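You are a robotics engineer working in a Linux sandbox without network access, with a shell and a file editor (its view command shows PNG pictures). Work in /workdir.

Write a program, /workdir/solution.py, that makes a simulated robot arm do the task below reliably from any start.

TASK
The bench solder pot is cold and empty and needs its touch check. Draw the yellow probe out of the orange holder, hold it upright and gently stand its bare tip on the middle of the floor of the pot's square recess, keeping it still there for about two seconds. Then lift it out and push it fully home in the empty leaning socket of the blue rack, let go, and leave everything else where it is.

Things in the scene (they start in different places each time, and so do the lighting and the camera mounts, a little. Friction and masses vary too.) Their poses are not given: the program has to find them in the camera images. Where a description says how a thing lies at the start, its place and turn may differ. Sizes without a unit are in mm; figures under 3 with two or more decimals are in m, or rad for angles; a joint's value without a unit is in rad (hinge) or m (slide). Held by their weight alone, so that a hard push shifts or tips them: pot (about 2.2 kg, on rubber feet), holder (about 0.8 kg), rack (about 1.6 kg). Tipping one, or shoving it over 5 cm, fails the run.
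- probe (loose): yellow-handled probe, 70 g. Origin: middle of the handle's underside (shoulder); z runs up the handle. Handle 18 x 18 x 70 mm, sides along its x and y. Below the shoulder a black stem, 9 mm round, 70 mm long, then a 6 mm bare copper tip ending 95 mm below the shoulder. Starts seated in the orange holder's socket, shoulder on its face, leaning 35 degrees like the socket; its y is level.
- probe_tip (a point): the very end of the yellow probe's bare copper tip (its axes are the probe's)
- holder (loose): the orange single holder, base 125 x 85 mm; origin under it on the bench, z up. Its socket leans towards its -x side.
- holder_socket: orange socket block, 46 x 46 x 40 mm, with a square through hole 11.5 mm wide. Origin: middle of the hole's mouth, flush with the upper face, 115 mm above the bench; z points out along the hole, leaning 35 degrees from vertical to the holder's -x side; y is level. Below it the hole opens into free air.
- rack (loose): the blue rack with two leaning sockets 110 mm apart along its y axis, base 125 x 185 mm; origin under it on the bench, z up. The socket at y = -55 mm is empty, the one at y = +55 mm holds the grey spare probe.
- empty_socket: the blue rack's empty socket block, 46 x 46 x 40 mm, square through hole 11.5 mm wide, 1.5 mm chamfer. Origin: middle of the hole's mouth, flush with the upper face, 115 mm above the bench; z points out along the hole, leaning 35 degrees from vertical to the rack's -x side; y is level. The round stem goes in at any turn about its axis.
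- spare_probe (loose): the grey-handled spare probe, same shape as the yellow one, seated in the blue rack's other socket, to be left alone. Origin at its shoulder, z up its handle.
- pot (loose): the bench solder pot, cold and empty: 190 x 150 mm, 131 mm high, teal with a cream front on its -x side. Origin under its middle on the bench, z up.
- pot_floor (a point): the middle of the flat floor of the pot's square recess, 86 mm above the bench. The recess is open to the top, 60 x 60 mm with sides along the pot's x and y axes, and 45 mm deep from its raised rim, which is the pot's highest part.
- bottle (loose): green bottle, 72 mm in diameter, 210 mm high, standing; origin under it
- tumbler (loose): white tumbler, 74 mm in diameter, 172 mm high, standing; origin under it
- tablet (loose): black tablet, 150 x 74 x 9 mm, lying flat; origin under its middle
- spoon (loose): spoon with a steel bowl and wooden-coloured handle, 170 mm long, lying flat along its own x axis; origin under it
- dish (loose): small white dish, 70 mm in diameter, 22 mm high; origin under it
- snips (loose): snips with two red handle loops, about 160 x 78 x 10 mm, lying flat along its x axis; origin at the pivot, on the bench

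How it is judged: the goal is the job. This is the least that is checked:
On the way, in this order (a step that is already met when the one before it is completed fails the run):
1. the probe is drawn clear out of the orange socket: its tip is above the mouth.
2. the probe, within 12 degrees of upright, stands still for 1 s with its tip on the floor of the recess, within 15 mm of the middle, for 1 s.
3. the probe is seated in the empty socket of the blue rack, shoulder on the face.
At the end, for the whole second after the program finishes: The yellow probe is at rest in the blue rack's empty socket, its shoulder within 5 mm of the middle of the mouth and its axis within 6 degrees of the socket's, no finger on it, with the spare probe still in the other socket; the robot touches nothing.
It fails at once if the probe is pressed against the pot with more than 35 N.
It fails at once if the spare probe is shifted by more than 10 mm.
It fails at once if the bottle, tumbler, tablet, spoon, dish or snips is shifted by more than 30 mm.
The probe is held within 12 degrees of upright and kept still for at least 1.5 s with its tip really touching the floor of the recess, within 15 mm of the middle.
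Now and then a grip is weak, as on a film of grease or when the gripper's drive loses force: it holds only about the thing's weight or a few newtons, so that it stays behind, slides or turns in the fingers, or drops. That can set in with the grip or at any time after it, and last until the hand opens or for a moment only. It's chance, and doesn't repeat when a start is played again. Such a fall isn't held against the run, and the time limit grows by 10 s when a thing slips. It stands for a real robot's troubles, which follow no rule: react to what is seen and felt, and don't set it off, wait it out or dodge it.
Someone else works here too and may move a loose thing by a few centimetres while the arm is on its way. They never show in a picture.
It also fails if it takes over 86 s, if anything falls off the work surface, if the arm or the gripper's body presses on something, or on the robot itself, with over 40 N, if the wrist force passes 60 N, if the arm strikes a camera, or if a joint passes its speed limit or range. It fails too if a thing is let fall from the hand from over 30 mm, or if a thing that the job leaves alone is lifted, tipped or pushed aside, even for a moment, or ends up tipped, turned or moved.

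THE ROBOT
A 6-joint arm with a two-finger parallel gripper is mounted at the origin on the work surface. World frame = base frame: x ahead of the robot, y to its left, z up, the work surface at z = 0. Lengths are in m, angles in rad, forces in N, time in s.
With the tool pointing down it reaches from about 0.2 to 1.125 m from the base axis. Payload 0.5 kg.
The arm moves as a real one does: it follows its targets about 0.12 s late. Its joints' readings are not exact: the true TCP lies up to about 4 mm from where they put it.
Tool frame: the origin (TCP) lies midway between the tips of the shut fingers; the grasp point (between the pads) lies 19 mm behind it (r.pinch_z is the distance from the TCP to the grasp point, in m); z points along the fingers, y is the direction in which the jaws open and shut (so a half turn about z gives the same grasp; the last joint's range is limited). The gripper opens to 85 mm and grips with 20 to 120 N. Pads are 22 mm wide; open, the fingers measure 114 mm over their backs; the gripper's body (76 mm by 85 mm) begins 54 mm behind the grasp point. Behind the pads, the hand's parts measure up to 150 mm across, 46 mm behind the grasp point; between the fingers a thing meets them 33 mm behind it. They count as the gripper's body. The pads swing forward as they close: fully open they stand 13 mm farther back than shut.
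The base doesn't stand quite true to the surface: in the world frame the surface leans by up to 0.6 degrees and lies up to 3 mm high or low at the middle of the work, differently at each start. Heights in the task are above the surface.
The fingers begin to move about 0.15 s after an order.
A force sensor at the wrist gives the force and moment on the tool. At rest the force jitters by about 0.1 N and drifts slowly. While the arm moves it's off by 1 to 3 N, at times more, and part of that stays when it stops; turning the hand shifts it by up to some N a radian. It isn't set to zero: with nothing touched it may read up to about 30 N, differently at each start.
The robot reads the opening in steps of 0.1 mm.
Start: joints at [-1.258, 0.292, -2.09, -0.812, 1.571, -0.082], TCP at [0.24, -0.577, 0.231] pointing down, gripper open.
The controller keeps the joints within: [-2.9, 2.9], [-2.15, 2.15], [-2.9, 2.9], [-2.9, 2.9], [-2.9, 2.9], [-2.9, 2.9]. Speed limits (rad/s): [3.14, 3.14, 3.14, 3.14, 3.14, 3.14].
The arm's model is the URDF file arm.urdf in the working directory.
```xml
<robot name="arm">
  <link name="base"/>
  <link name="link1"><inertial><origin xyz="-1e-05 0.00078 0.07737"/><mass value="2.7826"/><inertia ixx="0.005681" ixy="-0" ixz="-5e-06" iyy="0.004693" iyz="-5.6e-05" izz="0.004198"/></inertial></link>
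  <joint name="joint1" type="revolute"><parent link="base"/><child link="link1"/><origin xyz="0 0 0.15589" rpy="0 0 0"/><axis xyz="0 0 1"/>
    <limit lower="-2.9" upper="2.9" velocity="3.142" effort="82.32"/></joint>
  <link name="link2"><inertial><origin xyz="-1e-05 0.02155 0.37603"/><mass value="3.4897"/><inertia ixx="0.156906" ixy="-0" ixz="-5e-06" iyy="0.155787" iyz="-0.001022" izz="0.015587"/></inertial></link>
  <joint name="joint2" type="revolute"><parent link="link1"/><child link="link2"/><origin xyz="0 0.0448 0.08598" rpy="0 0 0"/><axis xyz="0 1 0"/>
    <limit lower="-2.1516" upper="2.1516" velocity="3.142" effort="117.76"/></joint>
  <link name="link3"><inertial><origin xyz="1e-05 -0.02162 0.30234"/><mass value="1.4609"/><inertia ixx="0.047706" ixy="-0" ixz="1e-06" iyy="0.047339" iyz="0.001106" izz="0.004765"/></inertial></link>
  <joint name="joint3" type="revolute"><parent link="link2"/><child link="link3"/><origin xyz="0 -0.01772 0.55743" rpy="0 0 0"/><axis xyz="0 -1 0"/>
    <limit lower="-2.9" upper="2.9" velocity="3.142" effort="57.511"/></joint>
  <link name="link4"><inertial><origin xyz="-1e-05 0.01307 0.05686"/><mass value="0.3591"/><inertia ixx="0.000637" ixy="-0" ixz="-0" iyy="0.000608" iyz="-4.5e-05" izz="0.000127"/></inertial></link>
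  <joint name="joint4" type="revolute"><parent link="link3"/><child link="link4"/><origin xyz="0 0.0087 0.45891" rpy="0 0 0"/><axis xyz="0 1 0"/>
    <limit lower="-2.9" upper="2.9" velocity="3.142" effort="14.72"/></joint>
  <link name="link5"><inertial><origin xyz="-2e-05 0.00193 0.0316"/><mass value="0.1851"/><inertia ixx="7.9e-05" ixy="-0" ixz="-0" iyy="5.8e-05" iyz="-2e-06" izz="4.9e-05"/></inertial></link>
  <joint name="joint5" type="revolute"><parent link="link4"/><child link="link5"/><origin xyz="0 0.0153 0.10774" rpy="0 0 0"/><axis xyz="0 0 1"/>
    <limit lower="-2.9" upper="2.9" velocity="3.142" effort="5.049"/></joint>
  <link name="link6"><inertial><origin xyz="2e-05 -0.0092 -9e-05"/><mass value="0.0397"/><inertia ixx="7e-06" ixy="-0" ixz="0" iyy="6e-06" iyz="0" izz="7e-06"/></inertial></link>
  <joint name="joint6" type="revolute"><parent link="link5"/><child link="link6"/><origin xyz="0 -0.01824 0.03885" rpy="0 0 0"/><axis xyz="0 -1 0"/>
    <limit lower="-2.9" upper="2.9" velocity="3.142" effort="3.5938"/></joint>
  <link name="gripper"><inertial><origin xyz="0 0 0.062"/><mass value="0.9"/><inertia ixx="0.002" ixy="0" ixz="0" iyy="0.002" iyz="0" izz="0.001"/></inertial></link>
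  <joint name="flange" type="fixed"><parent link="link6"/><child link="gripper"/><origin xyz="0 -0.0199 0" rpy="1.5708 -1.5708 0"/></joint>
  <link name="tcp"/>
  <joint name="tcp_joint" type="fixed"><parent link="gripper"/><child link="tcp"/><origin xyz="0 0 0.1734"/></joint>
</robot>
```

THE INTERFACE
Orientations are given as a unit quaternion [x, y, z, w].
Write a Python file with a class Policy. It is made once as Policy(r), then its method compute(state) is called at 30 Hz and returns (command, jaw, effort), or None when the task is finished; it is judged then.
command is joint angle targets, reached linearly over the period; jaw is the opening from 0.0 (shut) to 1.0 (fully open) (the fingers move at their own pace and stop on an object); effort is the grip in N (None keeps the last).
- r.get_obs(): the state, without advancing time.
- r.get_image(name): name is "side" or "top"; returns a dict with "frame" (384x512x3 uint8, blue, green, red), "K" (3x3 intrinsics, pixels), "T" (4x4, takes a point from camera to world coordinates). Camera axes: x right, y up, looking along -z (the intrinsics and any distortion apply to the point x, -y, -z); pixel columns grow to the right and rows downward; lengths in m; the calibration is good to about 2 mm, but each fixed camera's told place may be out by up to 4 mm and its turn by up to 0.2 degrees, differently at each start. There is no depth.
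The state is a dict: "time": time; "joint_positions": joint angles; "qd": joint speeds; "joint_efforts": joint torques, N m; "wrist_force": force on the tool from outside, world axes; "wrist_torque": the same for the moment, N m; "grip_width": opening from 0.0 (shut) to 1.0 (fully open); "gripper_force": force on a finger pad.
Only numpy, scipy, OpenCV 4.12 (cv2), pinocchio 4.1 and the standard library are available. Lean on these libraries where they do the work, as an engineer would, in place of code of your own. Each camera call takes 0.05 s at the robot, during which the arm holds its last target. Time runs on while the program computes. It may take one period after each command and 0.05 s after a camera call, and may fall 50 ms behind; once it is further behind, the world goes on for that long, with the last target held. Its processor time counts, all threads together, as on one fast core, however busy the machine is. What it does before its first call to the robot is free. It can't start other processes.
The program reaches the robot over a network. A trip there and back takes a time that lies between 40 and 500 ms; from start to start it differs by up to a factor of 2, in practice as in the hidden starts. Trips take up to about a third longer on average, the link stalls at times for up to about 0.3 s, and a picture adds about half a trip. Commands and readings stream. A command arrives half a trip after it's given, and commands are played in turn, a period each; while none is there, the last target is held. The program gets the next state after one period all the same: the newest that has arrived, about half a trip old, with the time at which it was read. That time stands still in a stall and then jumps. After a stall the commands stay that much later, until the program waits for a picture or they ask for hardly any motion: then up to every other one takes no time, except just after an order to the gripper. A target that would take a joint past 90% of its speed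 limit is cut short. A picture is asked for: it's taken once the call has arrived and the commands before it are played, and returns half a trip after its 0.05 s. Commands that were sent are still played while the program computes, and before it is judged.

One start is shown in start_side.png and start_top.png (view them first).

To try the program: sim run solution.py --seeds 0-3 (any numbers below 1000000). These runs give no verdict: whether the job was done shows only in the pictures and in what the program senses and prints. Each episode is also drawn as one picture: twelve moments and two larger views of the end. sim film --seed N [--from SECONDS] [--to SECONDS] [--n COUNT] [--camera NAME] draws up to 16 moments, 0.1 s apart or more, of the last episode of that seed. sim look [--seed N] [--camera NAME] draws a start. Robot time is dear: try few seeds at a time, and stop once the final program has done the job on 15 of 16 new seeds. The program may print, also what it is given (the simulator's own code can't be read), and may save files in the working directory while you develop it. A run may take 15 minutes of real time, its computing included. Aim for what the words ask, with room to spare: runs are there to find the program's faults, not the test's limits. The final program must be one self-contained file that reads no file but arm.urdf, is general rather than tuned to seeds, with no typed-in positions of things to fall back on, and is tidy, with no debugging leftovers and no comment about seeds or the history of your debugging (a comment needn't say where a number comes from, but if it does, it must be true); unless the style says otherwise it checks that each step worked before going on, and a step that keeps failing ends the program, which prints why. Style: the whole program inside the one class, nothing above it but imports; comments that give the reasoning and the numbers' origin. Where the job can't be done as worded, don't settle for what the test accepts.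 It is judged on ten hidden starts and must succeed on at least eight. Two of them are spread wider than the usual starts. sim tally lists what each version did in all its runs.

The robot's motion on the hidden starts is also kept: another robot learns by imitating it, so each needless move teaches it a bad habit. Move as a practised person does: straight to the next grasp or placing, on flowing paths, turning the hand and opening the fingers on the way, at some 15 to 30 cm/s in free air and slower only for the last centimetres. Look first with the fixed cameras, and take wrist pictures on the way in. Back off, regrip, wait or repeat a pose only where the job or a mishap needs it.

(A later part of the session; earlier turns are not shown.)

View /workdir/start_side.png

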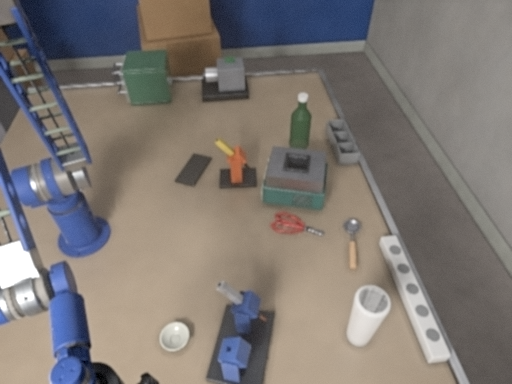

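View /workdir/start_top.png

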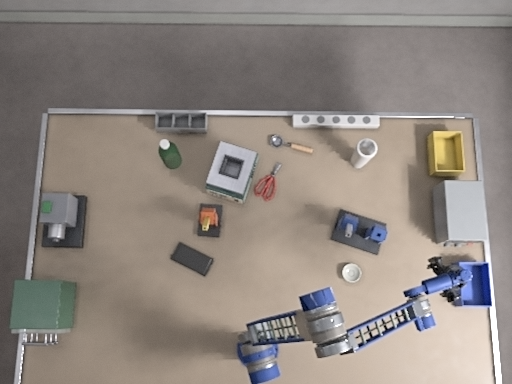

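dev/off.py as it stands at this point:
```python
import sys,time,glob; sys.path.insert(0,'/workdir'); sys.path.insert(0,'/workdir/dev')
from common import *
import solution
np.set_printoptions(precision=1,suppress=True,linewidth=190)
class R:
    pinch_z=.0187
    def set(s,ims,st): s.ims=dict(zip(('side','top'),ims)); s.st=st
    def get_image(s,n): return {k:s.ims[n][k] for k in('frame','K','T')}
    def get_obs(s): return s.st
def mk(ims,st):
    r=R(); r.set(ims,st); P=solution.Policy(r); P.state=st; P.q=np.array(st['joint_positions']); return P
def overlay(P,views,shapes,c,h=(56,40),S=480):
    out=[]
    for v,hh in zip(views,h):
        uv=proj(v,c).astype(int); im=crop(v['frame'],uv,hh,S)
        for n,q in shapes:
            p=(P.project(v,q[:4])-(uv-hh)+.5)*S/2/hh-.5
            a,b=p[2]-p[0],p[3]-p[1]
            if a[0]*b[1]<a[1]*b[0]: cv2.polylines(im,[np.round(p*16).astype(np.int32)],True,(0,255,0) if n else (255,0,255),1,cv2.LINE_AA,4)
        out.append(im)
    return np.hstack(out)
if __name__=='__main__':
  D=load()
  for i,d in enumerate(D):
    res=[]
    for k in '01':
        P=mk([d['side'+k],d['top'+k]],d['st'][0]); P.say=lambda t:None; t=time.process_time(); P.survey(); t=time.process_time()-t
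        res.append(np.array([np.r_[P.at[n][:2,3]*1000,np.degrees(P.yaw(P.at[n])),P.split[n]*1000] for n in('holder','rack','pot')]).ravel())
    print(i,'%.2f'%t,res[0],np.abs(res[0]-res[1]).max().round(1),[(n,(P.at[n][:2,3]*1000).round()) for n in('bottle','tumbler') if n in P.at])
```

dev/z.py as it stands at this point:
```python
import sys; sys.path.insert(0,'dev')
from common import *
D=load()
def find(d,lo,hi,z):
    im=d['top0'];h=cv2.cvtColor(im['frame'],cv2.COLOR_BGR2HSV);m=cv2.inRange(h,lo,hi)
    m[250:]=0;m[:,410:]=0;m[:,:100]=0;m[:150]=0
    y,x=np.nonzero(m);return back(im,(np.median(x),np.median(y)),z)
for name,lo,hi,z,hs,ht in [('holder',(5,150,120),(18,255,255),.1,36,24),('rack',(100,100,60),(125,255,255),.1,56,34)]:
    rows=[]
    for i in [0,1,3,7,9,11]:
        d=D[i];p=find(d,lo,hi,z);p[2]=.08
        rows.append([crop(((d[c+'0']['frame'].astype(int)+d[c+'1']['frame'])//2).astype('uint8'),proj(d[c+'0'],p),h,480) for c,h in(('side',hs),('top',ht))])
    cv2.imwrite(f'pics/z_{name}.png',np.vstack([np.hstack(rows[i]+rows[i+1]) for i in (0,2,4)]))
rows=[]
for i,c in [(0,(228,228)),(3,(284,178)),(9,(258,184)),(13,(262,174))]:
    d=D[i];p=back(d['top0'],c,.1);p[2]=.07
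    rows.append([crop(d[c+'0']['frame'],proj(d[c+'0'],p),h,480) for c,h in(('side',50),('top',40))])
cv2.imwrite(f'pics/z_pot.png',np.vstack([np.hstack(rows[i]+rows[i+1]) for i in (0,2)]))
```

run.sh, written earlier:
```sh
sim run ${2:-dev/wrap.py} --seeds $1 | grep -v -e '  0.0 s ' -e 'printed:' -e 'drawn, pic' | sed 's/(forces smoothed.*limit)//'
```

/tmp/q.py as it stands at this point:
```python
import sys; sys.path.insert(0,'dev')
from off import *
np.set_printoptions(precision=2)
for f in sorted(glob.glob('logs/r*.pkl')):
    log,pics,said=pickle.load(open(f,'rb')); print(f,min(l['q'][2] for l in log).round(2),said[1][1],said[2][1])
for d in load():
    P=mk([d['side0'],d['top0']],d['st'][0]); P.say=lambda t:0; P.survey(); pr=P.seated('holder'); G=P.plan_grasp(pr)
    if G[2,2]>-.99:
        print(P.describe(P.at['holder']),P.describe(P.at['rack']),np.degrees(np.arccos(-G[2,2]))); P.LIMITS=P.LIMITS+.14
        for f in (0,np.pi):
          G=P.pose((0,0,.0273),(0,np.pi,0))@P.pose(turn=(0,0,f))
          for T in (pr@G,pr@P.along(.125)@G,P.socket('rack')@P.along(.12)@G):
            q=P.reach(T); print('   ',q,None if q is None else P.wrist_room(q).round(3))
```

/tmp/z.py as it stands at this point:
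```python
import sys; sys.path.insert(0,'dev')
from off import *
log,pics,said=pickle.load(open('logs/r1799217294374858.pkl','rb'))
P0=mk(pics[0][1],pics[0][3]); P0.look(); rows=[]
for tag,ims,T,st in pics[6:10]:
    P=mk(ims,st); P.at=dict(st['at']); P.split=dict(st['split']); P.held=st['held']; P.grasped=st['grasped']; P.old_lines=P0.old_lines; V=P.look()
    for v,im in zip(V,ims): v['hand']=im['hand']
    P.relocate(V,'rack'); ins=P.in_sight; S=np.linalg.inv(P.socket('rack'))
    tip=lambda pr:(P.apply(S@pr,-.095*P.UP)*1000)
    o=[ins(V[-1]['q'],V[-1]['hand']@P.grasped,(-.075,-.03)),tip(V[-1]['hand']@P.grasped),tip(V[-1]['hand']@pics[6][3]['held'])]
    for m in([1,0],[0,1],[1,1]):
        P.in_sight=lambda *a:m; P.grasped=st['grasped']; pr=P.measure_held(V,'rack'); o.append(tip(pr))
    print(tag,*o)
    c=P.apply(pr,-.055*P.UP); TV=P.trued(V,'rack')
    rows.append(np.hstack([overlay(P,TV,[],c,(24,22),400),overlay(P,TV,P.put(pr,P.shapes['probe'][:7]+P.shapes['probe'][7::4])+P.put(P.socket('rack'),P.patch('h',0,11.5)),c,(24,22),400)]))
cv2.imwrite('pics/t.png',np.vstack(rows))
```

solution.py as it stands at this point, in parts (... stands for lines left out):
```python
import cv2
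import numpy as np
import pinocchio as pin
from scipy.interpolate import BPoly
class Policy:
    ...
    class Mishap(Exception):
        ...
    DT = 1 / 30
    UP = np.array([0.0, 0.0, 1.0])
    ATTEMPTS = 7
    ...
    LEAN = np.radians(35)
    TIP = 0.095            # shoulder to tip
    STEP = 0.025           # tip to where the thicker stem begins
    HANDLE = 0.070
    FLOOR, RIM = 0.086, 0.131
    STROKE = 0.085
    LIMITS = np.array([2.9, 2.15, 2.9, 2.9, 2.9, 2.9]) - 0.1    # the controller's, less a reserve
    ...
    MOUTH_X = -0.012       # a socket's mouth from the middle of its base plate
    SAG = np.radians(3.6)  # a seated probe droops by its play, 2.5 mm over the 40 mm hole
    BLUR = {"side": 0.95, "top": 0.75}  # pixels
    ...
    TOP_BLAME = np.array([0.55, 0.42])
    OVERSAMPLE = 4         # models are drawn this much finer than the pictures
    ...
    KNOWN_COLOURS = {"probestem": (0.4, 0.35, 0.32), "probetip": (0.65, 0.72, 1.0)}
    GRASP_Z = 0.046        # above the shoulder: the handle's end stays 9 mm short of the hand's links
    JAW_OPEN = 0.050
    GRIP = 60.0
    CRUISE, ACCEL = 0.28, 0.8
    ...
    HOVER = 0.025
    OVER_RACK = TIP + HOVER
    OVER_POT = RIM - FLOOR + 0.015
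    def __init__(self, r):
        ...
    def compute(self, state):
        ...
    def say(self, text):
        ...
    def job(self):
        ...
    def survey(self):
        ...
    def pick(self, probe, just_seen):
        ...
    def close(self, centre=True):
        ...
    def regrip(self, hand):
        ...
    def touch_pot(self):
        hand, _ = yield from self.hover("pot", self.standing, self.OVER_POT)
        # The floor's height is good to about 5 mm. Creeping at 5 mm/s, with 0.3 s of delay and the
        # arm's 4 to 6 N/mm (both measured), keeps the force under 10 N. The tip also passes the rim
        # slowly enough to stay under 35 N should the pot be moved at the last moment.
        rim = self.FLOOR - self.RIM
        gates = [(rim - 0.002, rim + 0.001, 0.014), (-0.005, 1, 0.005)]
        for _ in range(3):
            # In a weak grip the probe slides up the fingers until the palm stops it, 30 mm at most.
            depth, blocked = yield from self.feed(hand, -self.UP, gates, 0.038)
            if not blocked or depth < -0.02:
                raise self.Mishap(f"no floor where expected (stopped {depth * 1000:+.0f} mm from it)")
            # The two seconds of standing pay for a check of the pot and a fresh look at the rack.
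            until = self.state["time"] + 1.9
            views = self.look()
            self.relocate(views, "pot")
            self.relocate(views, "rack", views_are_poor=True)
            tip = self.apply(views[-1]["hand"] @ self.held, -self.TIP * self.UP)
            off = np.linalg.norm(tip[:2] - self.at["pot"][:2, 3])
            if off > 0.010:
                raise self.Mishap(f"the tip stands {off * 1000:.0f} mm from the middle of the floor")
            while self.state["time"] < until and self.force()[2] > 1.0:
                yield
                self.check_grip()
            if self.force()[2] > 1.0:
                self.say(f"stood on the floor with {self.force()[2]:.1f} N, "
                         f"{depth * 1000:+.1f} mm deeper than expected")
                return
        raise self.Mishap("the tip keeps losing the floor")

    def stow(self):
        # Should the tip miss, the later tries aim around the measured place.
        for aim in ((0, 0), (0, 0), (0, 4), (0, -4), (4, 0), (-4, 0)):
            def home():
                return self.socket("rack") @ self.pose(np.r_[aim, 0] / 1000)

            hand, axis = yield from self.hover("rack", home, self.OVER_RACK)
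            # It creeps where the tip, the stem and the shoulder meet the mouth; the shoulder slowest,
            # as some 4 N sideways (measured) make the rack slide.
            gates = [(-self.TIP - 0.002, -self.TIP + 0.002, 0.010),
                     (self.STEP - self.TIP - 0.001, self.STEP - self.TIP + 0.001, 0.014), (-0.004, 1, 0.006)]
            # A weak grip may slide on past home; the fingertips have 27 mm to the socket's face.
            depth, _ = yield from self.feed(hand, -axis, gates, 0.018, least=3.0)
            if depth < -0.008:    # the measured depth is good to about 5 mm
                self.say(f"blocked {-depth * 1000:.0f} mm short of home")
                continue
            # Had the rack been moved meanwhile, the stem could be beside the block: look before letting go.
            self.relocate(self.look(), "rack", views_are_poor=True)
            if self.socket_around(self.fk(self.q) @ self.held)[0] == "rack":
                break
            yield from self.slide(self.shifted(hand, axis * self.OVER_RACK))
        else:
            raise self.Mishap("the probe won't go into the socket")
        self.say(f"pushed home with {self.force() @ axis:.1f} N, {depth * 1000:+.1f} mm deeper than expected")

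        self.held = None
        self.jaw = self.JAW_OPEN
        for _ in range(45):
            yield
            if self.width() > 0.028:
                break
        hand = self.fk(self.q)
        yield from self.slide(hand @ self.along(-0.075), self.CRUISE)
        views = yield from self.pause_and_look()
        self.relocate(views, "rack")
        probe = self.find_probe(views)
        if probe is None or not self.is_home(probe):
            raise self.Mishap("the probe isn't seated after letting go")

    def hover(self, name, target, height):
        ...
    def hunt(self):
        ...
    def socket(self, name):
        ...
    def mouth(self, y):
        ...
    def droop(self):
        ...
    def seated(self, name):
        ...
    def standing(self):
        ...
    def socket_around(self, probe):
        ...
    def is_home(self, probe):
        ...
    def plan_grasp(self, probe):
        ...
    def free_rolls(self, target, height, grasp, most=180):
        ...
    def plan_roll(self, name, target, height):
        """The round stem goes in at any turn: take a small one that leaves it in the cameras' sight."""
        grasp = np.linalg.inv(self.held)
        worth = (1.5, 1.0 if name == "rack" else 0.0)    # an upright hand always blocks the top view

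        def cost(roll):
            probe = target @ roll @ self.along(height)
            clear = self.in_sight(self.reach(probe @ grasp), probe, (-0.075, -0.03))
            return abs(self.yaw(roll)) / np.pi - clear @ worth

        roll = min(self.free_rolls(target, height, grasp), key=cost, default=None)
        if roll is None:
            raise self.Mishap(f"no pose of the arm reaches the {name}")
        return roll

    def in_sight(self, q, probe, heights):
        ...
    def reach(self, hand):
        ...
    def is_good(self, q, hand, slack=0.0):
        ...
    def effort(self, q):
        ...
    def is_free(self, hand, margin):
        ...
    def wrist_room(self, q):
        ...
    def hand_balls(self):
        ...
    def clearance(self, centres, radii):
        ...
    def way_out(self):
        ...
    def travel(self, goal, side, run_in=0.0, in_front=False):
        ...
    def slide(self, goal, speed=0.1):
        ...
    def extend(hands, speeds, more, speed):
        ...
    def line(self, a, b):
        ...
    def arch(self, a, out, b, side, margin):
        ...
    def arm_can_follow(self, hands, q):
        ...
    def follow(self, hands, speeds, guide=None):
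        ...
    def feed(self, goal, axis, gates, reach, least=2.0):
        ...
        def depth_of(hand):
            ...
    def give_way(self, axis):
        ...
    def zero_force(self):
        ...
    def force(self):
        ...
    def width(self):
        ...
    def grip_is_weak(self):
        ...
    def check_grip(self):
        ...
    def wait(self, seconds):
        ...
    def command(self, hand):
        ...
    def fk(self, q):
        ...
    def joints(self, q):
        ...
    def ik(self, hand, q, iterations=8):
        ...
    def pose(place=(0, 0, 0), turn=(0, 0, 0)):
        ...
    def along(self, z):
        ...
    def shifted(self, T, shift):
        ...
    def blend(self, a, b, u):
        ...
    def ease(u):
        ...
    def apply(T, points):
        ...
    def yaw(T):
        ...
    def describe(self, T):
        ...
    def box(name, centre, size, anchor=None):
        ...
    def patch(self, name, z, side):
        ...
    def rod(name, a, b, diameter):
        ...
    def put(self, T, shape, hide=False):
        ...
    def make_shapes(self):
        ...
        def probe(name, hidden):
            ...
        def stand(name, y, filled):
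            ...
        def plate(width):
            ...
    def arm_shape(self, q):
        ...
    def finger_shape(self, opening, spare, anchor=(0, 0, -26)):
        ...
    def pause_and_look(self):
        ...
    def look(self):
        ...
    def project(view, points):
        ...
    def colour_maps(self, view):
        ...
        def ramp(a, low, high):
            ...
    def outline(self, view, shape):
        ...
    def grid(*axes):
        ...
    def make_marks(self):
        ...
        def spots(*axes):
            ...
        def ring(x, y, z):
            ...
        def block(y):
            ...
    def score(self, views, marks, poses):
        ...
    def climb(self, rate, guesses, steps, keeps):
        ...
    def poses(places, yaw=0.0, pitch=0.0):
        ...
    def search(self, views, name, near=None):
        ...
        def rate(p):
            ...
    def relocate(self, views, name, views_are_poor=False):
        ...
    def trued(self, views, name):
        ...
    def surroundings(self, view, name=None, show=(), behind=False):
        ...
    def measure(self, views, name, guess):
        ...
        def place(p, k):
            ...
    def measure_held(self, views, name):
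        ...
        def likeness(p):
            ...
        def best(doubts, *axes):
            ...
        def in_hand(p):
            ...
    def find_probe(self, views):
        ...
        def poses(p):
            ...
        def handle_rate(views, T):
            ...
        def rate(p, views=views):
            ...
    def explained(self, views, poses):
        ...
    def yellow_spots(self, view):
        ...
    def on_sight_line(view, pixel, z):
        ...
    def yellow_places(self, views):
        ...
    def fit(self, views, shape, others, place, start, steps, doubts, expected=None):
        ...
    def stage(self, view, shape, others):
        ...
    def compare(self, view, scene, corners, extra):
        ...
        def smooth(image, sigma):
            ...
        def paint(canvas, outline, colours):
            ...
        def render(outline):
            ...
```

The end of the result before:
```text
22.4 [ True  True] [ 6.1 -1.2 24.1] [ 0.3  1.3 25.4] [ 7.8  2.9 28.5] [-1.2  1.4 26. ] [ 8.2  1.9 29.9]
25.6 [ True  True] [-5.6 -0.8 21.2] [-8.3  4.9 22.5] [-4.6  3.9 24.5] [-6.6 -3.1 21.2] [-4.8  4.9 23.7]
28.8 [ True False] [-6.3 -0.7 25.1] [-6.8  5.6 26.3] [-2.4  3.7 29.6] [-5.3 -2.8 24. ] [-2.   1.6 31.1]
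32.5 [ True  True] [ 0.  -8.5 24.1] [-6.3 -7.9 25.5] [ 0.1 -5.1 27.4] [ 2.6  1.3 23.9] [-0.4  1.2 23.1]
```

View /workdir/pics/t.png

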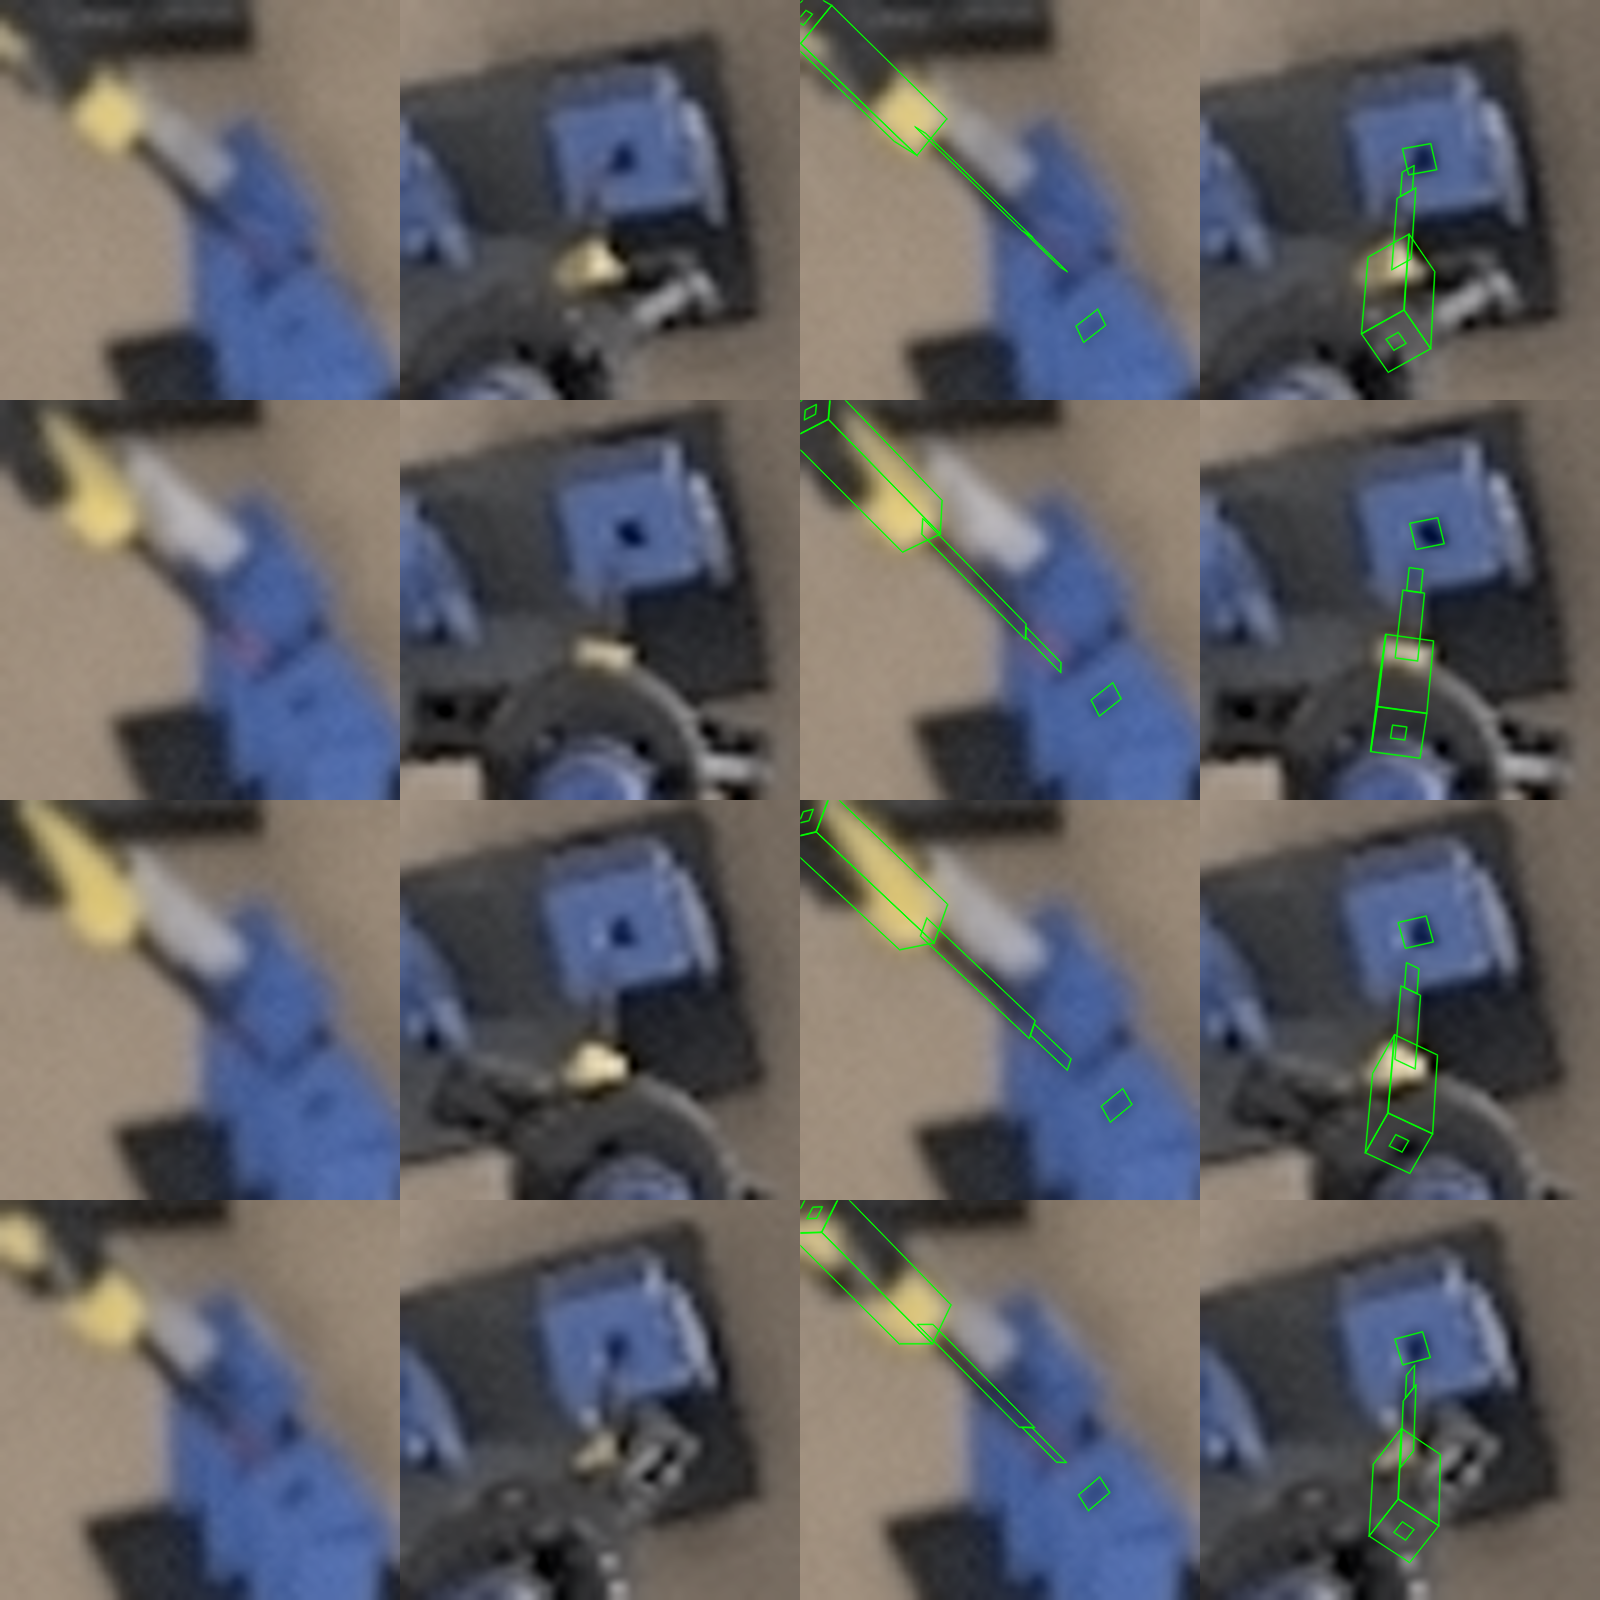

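```bash
cd /workdir && export OMP_NUM_THREADS=1; sim tally | tail -2; python - <<'E'
exec(open('dev/ed.py').read())
between('''        """The round stem goes in at any turn: take''','''        roll = min(self.free_rolls''','''        """The round stem goes in at any turn: take a small one that leaves it in the cameras' sight."""
        grasp = np.linalg.inv(self.held)
        now = np.linalg.inv(target) @ self.fk(self.q) @ self.held
        worth = (1.0, 0.6 if name == "rack" else 0.0)    # an upright hand always blocks the top view

        def cost(roll):
            if now[2, 2] > 0.99 and np.linalg.norm(now[:2, 3]) < 0.05:    # a second try keeps the first one's
                return abs(self.yaw(roll.T @ now))
            probe = target @ roll @ self.along(height)
            q = self.reach(probe @ grasp)
            stem, handle = (self.in_sight(q, probe, part) @ worth for part in ((-0.075, -0.03), (0.015,)))
            return abs(self.yaw(roll)) / np.pi - stem - handle

''')
between('''            # The two seconds of standing pay''','''            if self.force()[2] > 1.0:
                self.say''','''            # The two seconds of standing pay for a check of the pot and a fresh look at the rack.
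            began = self.state["time"]
            yield from self.stand(began + 1.0)
            views = self.look()
            self.relocate(views, "pot")
            self.relocate(views, "rack", views_are_poor=True)
            tip = self.apply(views[-1]["hand"] @ self.held, -self.TIP * self.UP)
            off = np.linalg.norm(tip[:2] - self.at["pot"][:2, 3])
            if off > 0.010:
                raise self.Mishap(f"the tip stands {off * 1000:.0f} mm from the middle of the floor")
            yield from self.stand(began + 1.9)
''')
rep('''    def stow(self):''','''    def stand(self, until):
        """Keep still until the robot's clock says so, or until the tip no longer presses."""
        while self.state["time"] < until and self.force()[2] > 1.0:
            yield
            self.check_grip()

    def stow(self):''')
rep('gates = [(-self.TIP - 0.002,','gates = [(-self.TIP - 0.003,')
save()
E
cat dev/mock.py | head -70
```

```text
version 14, solution.py: 4 runs, on seeds 100-103; peak wrist force 19 N, highest fall 0 mm, largest shift of a thing to be left alone 3 mm
The program as it stands hasn't run.
from off import *
import collections,traceback
D=load(); rng=np.random.default_rng(int(sys.argv[1])); mode=sys.argv[2]; res=collections.Counter(); S=[]
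for d in D:
    P=mk([d['side0'],d['top0']],d['st'][0]); P.say=lambda t:0; P.survey(); S.append((P,dict(P.at),P.q.copy()))
tm=[];tilts=collections.Counter()
for n in range(int(sys.argv[3])):
    P,at,q0=S[n%14]; P.at=dict(at); P.q=q0.copy(); P.held=None; P.forces=[np.zeros(3)]*6; P.tare=np.zeros(3); P.state=dict(P.state,gripper_force=60,grip_width=.2); info=[]
    if mode=='wide':
        for k in('holder','rack'): P.at[k]=P.shifted(at[k],(rng.uniform(-.08,.08),0,0))@P.pose(turn=(0,0,rng.uniform(-.35,.35)))
    def run(g,name):
        Q=[P.q]
        for _ in g: Q.append(P.q)
        Q=np.array(Q); j=np.array([P.joints(q) for q in Q[::3]]); H=np.array([P.fk(q) for q in Q])
        c=P.clearance(j[:,2:],np.array([.06,.045,.045])).min()
        info.append('%s %.1fs v%.1f c%.0f z%.2f'%(name,len(Q)/30,np.abs(np.diff(Q,axis=0)).max()*30,c*1000,H[:,2,3].max()))
        if c<-.01 or np.abs(np.diff(Q,axis=0)).max()*30>2.2: raise P.Mishap('bad path '+name)
    stage='grasp'
    try:
        if mode=='drop':
            while 1:
                pr=P.poses(np.array([[rng.uniform(.25,.75),rng.uniform(-.45,.45),.009]]),rng.uniform(0,6.3),-np.pi/2)[0]
                if rng.random()<.15: pr[:3,3]=P.at['pot'][:3,3]+(rng.uniform(-.04,.04),rng.uniform(-.04,.04),.14)
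                if P.clearance(P.apply(pr,np.outer(np.linspace(-.09,.065,8),P.UP)),0).min()>.0085: break
            P.q=P.reach(P.pose(P.at['pot'][:3,3]+(0,0.1,.3),np.pi*np.array([np.cos(P.yaw(P.fk(q0))/2),np.sin(P.yaw(P.fk(q0))/2),0])))
        else: pr=P.seated('holder')
        t0=time.process_time(); G=P.plan_grasp(pr); tm.append(time.process_time()-t0); top=mode=='drop'; tilts[round(np.degrees(np.arccos(-G[2,2])))]+=1; hand=pr@G; info.append('tilt %.0f'%np.degrees(np.arccos(-G[2,2])))
        stage='go'
        if top: run(P.travel(hand@P.along(-.025),-hand[:3,2],run_in=.02),'go')
        else: run(P.travel(hand@P.along(-.068),-hand[:3,2]),'go')
        P.command(hand); P.held=P.grasped=np.linalg.inv(G)
        for name,T,h in(('pot',P.pose(P.at['pot'][:3,3]+(0,0,.181),(0,0,(P.yaw(P.at['holder'])+P.yaw(P.at['rack']))/2)),.06),('rack',P.socket('rack'),.12)):
            stage=name; roll=P.plan_roll(T,h,G); info.append('roll %.0f'%np.degrees(P.yaw(roll))); p=T@roll@P.along(h)
            run(P.travel(p@np.linalg.inv(P.held),p[:3,2]),name); P.q=P.ik(T@roll@np.linalg.inv(P.held),P.q,20)
        res['ok']+=1
        if n<4: print(info)
    except P.Mishap as e:
        res[stage+': '+str(e)]+=1
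        if res[stage+': '+str(e)]<4: print('FAIL',stage,e,P.describe(pr),'clear %.0f'%(1000*P.clearance(P.apply(pr,.046*P.UP)+(0,0,.05),0)),info)
print(res,tilts,'plan time',np.max(tm),np.mean(tm))
```

```bash
cd /workdir && export OMP_NUM_THREADS=1 OPENBLAS_NUM_THREADS=1; sed -i "s/roll=P.plan_roll(T,h,G);/t0=time.process_time(); roll=P.plan_roll(name,T,h); tm.append(time.process_time()-t0); rolls[name,round(np.degrees(np.arccos(-G[2,2]))),round(np.degrees(P.yaw(roll)))]+=1;/; s/^tm=\[\];/rolls=collections.Counter();tm=[];/" dev/mock.py; echo "print(sorted(rolls.items()))" >> dev/mock.py; python dev/mock.py 0 usual 14 | tail -2; python dev/mock.py 1 wide 100 | tail -6;  python dev/mock.py 1 drop 60 | tail -2 | cut -c1-500
python - <<'E'
import sys; sys.path.insert(0,'dev')
from off import *
for f in sorted(glob.glob('logs/r*.pkl'))[-7:]:
    l,p,s=pickle.load(open(f,'rb')); tag,ims,T,st=p[3]
    P=mk(ims,st); P.at=st['at']; P.held=st['held']; P.look(); r=P.plan_roll('rack',P.socket('rack'),.12); print(P.describe(P.at['rack']),np.degrees(np.arccos(-P.held[2,2])).round(),np.degrees(P.yaw(r)).round())
E
```

```text
Counter({'ok': 14}) Counter({0: 13, 15: 1}) plan time 0.02705246100000025 0.0174016581190476
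[(('pot', 0, -20), 1), (('pot', 0, 0), 12), (('pot', 15, 0), 1), (('rack', 0, -20), 1), (('rack', 0, 0), 11), (('rack', 0, 20), 1), (('rack', 15, -100), 1)]
['tilt 0', 'go 3.9s v1.1 c2 z0.28', 'roll 0', 'pot 2.9s v1.3 c74 z0.30', 'roll 0', 'rack 2.9s v1.0 c167 z0.36']
['tilt 15', 'go 3.7s v1.1 c19 z0.26', 'roll 0', 'pot 3.9s v1.0 c37 z0.30', 'roll -100', 'rack 2.4s v1.3 c104 z0.34']
['tilt 0', 'go 4.4s v0.9 c83 z0.25', 'roll 0', 'pot 3.5s v0.8 c167 z0.30', 'roll 0', 'rack 2.4s v1.0 c226 z0.35']
['tilt 15', 'go 3.4s v0.8 c32 z0.26', 'roll 0', 'pot 3.3s v1.3 c64 z0.30', 'roll 0', 'rack 2.5s v0.7 c220 z0.30']
Counter({'ok': 100}) Counter({0: 81, 15: 16, 30: 3}) plan time 0.028397913000000052 0.01778013417999997
[(('pot', 0, -20), 2), (('pot', 0, 0), 79), (('pot', 15, -20), 2), (('pot', 15, 0), 14), (('pot', 30, 0), 3), (('rack', 0, -60), 2), (('rack', 0, -20), 18), (('rack', 0, 0), 53), (('rack', 0, 20), 7), (('rack', 0, 40), 1), (('rack', 15, -100), 3), (('rack', 15, -80), 1), (('rack', 15, -20), 1), (('rack', 15, 0), 4), (('rack', 15, 20), 1), (('rack', 15, 40), 5), (('rack', 15, 80), 1), (('rack', 30, -80), 2), (('rack', 30, 80), 1)]
Counter({'ok': 52, 'go: there is no free path': 3, 'rack: there is no free path': 3, 'grasp: there is no room to grasp the probe': 1, 'rack: bad path rack': 1}) Counter({45: 36, 105: 7, 60: 6, 75: 5, 90: 5}) plan time 0.1271190260000008 0.02180235181286547
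[(('pot', 45, -60), 1), (('pot', 45, 0), 10), (('pot', 45, 20), 7), (('pot', 45, 40), 14), (('pot', 45, 60), 3), (('pot', 60, 0), 3), (('pot', 60, 40), 2), (('pot', 75, 0), 3), (('pot', 75, 60), 1), (('pot', 75, 100), 1), (('pot', 90, 0), 5), (('pot', 105, 0), 2), (('pot', 105, 60), 1), (('pot', 105, 100), 3), (('rack', 45, -80), 4), (('rack', 45, -60), 1), (('rack', 45, 60), 15), (('rack', 45, 80), 1), (('rack', 45, 100), 12), (('rack', 45, 120), 2), (('rack', 60, -80), 1), (('rack', 60, 20), 1
[ 488.2 -204.5    0. ] mm, turned -19.6 deg 1.0 -20.0
[444.3 305.5   0. ] mm, turned -17.6 deg 1.0 0.0
[458.5 220.2   0. ] mm, turned -9.9 deg 1.0 0.0
[479.9 382.2   0. ] mm, turned 7.7 deg 0.0 0.0
[451.  299.8   0. ] mm, turned -1.4 deg 15.0 40.0
[ 596.3 -288.7    0. ] mm, turned 16.8 deg 1.0 0.0
[535.1 348.5   0. ] mm, turned 9.4 deg 14.0 80.0
```

```bash
cd /workdir && export OMP_NUM_THREADS=1 OPENBLAS_NUM_THREADS=1; cp solution.py /tmp/a.py; t(){ python dev/mock.py 2 drop 150 | tail -2 | head -1 | cut -c1-260; }; t
sed -i 's/ - stem - handle$/ - 1.5 * stem/' solution.py; t; cp /tmp/a.py solution.py
sed -i 's/return abs(self.yaw(roll)) \/ np.pi - stem - handle$/return abs(self.yaw(roll)) \/ np.pi + 0.3 * self.effort(q) - stem - handle/' solution.py; t; cp /tmp/a.py solution.py
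```

```text
Counter({'ok': 140, 'grasp: there is no room to grasp the probe': 5, 'rack: there is no free path': 3, 'pot: there is no free path': 1, 'go: there is no free path': 1}) Counter({45: 80, 60: 23, 90: 20, 75: 12, 105: 10}) plan time 0.14461669599999993 0.02236666
Counter({'ok': 140, 'grasp: there is no room to grasp the probe': 5, 'rack: there is no free path': 3, 'pot: there is no free path': 1, 'go: there is no free path': 1}) Counter({45: 80, 60: 23, 90: 20, 75: 12, 105: 10}) plan time 0.13790479900000108 0.02189463
Counter({'ok': 140, 'grasp: there is no room to grasp the probe': 5, 'rack: there is no free path': 3, 'pot: there is no free path': 1, 'go: there is no free path': 1}) Counter({45: 80, 60: 23, 90: 20, 75: 12, 105: 10}) plan time 0.13772080899999928 0.02220018
```

```bash
cd /workdir && sh dev/run.sh 103 dev/wrap.py; sh dev/run.sh 110-113 solution.py
```

```text
seed 103: ran (36.38 s, 1.04 s of it while the program computed)
  peaks : {'wrist_N': 7.77, 'joint_speed': 0.41}; upsets: ['pot was moved 18 mm at 10.6 s']
      5.5 s  gripped at 17.7 mm
      9.1 s  over the pot: tip off by [-1.2  3.7  4.2] mm, 0.1 deg
     13.8 s  the pot is now at [534.   77.4   0. ] mm, turned 12.6 deg
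     13.8 s  mishap: the tip stands 18 mm from the middle of the floor
     15.5 s  over the pot: tip off by [-1.5  0.9 -2. ] mm, 0.6 deg
     21.6 s  stood on the floor with 7.4 N, -2.8 mm deeper than expected
     23.6 s  over the rack: tip off by [10.5 -5.6  0.5] mm, 2.2 deg
     25.7 s  blocked 95 mm short of home
     26.4 s  over the rack: tip off by [5.  1.8 0.2] mm, 1.3 deg
     32.4 s  pushed home with 6.9 N, -1.0 mm deeper than expected
     34.2 s  done: the probe is home in the rack
    /workdir/logs/r1799217578415546.pkl
1 run
seed 110: ran (27.56 s, 0.8 s of it while the program computed)
  peaks : {'wrist_N': 8.25, 'joint_speed': 0.4}
      6.8 s  gripped at 17.7 mm
      9.7 s  over the pot: tip off by [3.1 2.7 2.1] mm, 0.0 deg
     15.9 s  stood on the floor with 7.7 N, -0.8 mm deeper than expected
     18.3 s  over the rack: tip off by [ 3.6 -2.8  5.1] mm, 1.7 deg
     23.7 s  pushed home with 7.4 N, -3.0 mm deeper than expected
     25.6 s  done: the probe is home in the rack
seed 111: ran (26.34 s, 0.78 s of it while the program computed)
  peaks : {'wrist_N': 3.02, 'joint_speed': 0.4}
      5.3 s  gripped at 17.2 mm
      8.4 s  over the pot: tip off by [ 1.9 -0.8  3.2] mm, 1.1 deg
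     14.4 s  stood on the floor with 3.6 N, -0.5 mm deeper than expected
     16.5 s  over the rack: tip off by [ 3.5 -0.8  2.3] mm, 2.2 deg
     22.5 s  pushed home with 3.1 N, +0.3 mm deeper than expected
     24.4 s  done: the probe is home in the rack
seed 112: ran (25.88 s, 0.69 s of it while the program computed)
  peaks : {'wrist_N': 8.96, 'joint_speed': 0.41}
      4.9 s  gripped at 17.2 mm
      8.0 s  over the pot: tip off by [-1.2  1.9  0.6] mm, 0.1 deg
     14.3 s  stood on the floor with 5.9 N, +0.6 mm deeper than expected
     16.5 s  over the rack: tip off by [ 6.7 -5.3  4.2] mm, 1.8 deg
     22.2 s  pushed home with 8.3 N, -2.3 mm deeper than expected
     23.9 s  done: the probe is home in the rack
seed 113: ran (29.28 s, 0.76 s of it while the program computed)
  peaks : {'wrist_N': 8.1, 'joint_speed': 0.41}
      7.3 s  gripped at 17.2 mm
     11.2 s  over the pot: tip off by [5.8 1.5 3.5] mm, 0.4 deg
     17.4 s  stood on the floor with 7.3 N, -1.9 mm deeper than expected
     19.9 s  over the rack: tip off by [-0.4 -2.4 -1.2] mm, 1.4 deg
     25.7 s  pushed home with 8.3 N, +1.2 mm deeper than expected
     27.4 s  done: the probe is home in the rack
4 run
```

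```bash
cd /workdir && export OMP_NUM_THREADS=1; sed -i 's/r1799217294374858/r1799217578415546/; s/pics\[6:10\]/pics[6:8]/' /tmp/z.py; python /tmp/z.py; ls -t pics | head -5
```

View /workdir/pics/t.png

```text
 24.2 s  the held probe is hidden; going by where it was
23.6 [ True False] [ 5.9  3.9 24.1] [ 0.3  0.9 25.3] [ 7.4  8.7 25.5] [ 7.4  8.7 25.5] [ 6.8 11.5 25.3]
 27.0 s  the held probe is hidden; going by where it was
26.4 [ True  True] [-4.  -5.2 25.4] [-9.7 -8.  26.8] [-0.8  4.5 25.1] [-0.8  4.5 25.1] [-0.9  4.6 25.6]
t.png
film_47_113.png
film_47_112.png
film_47_111.png
film_47_110.png
```

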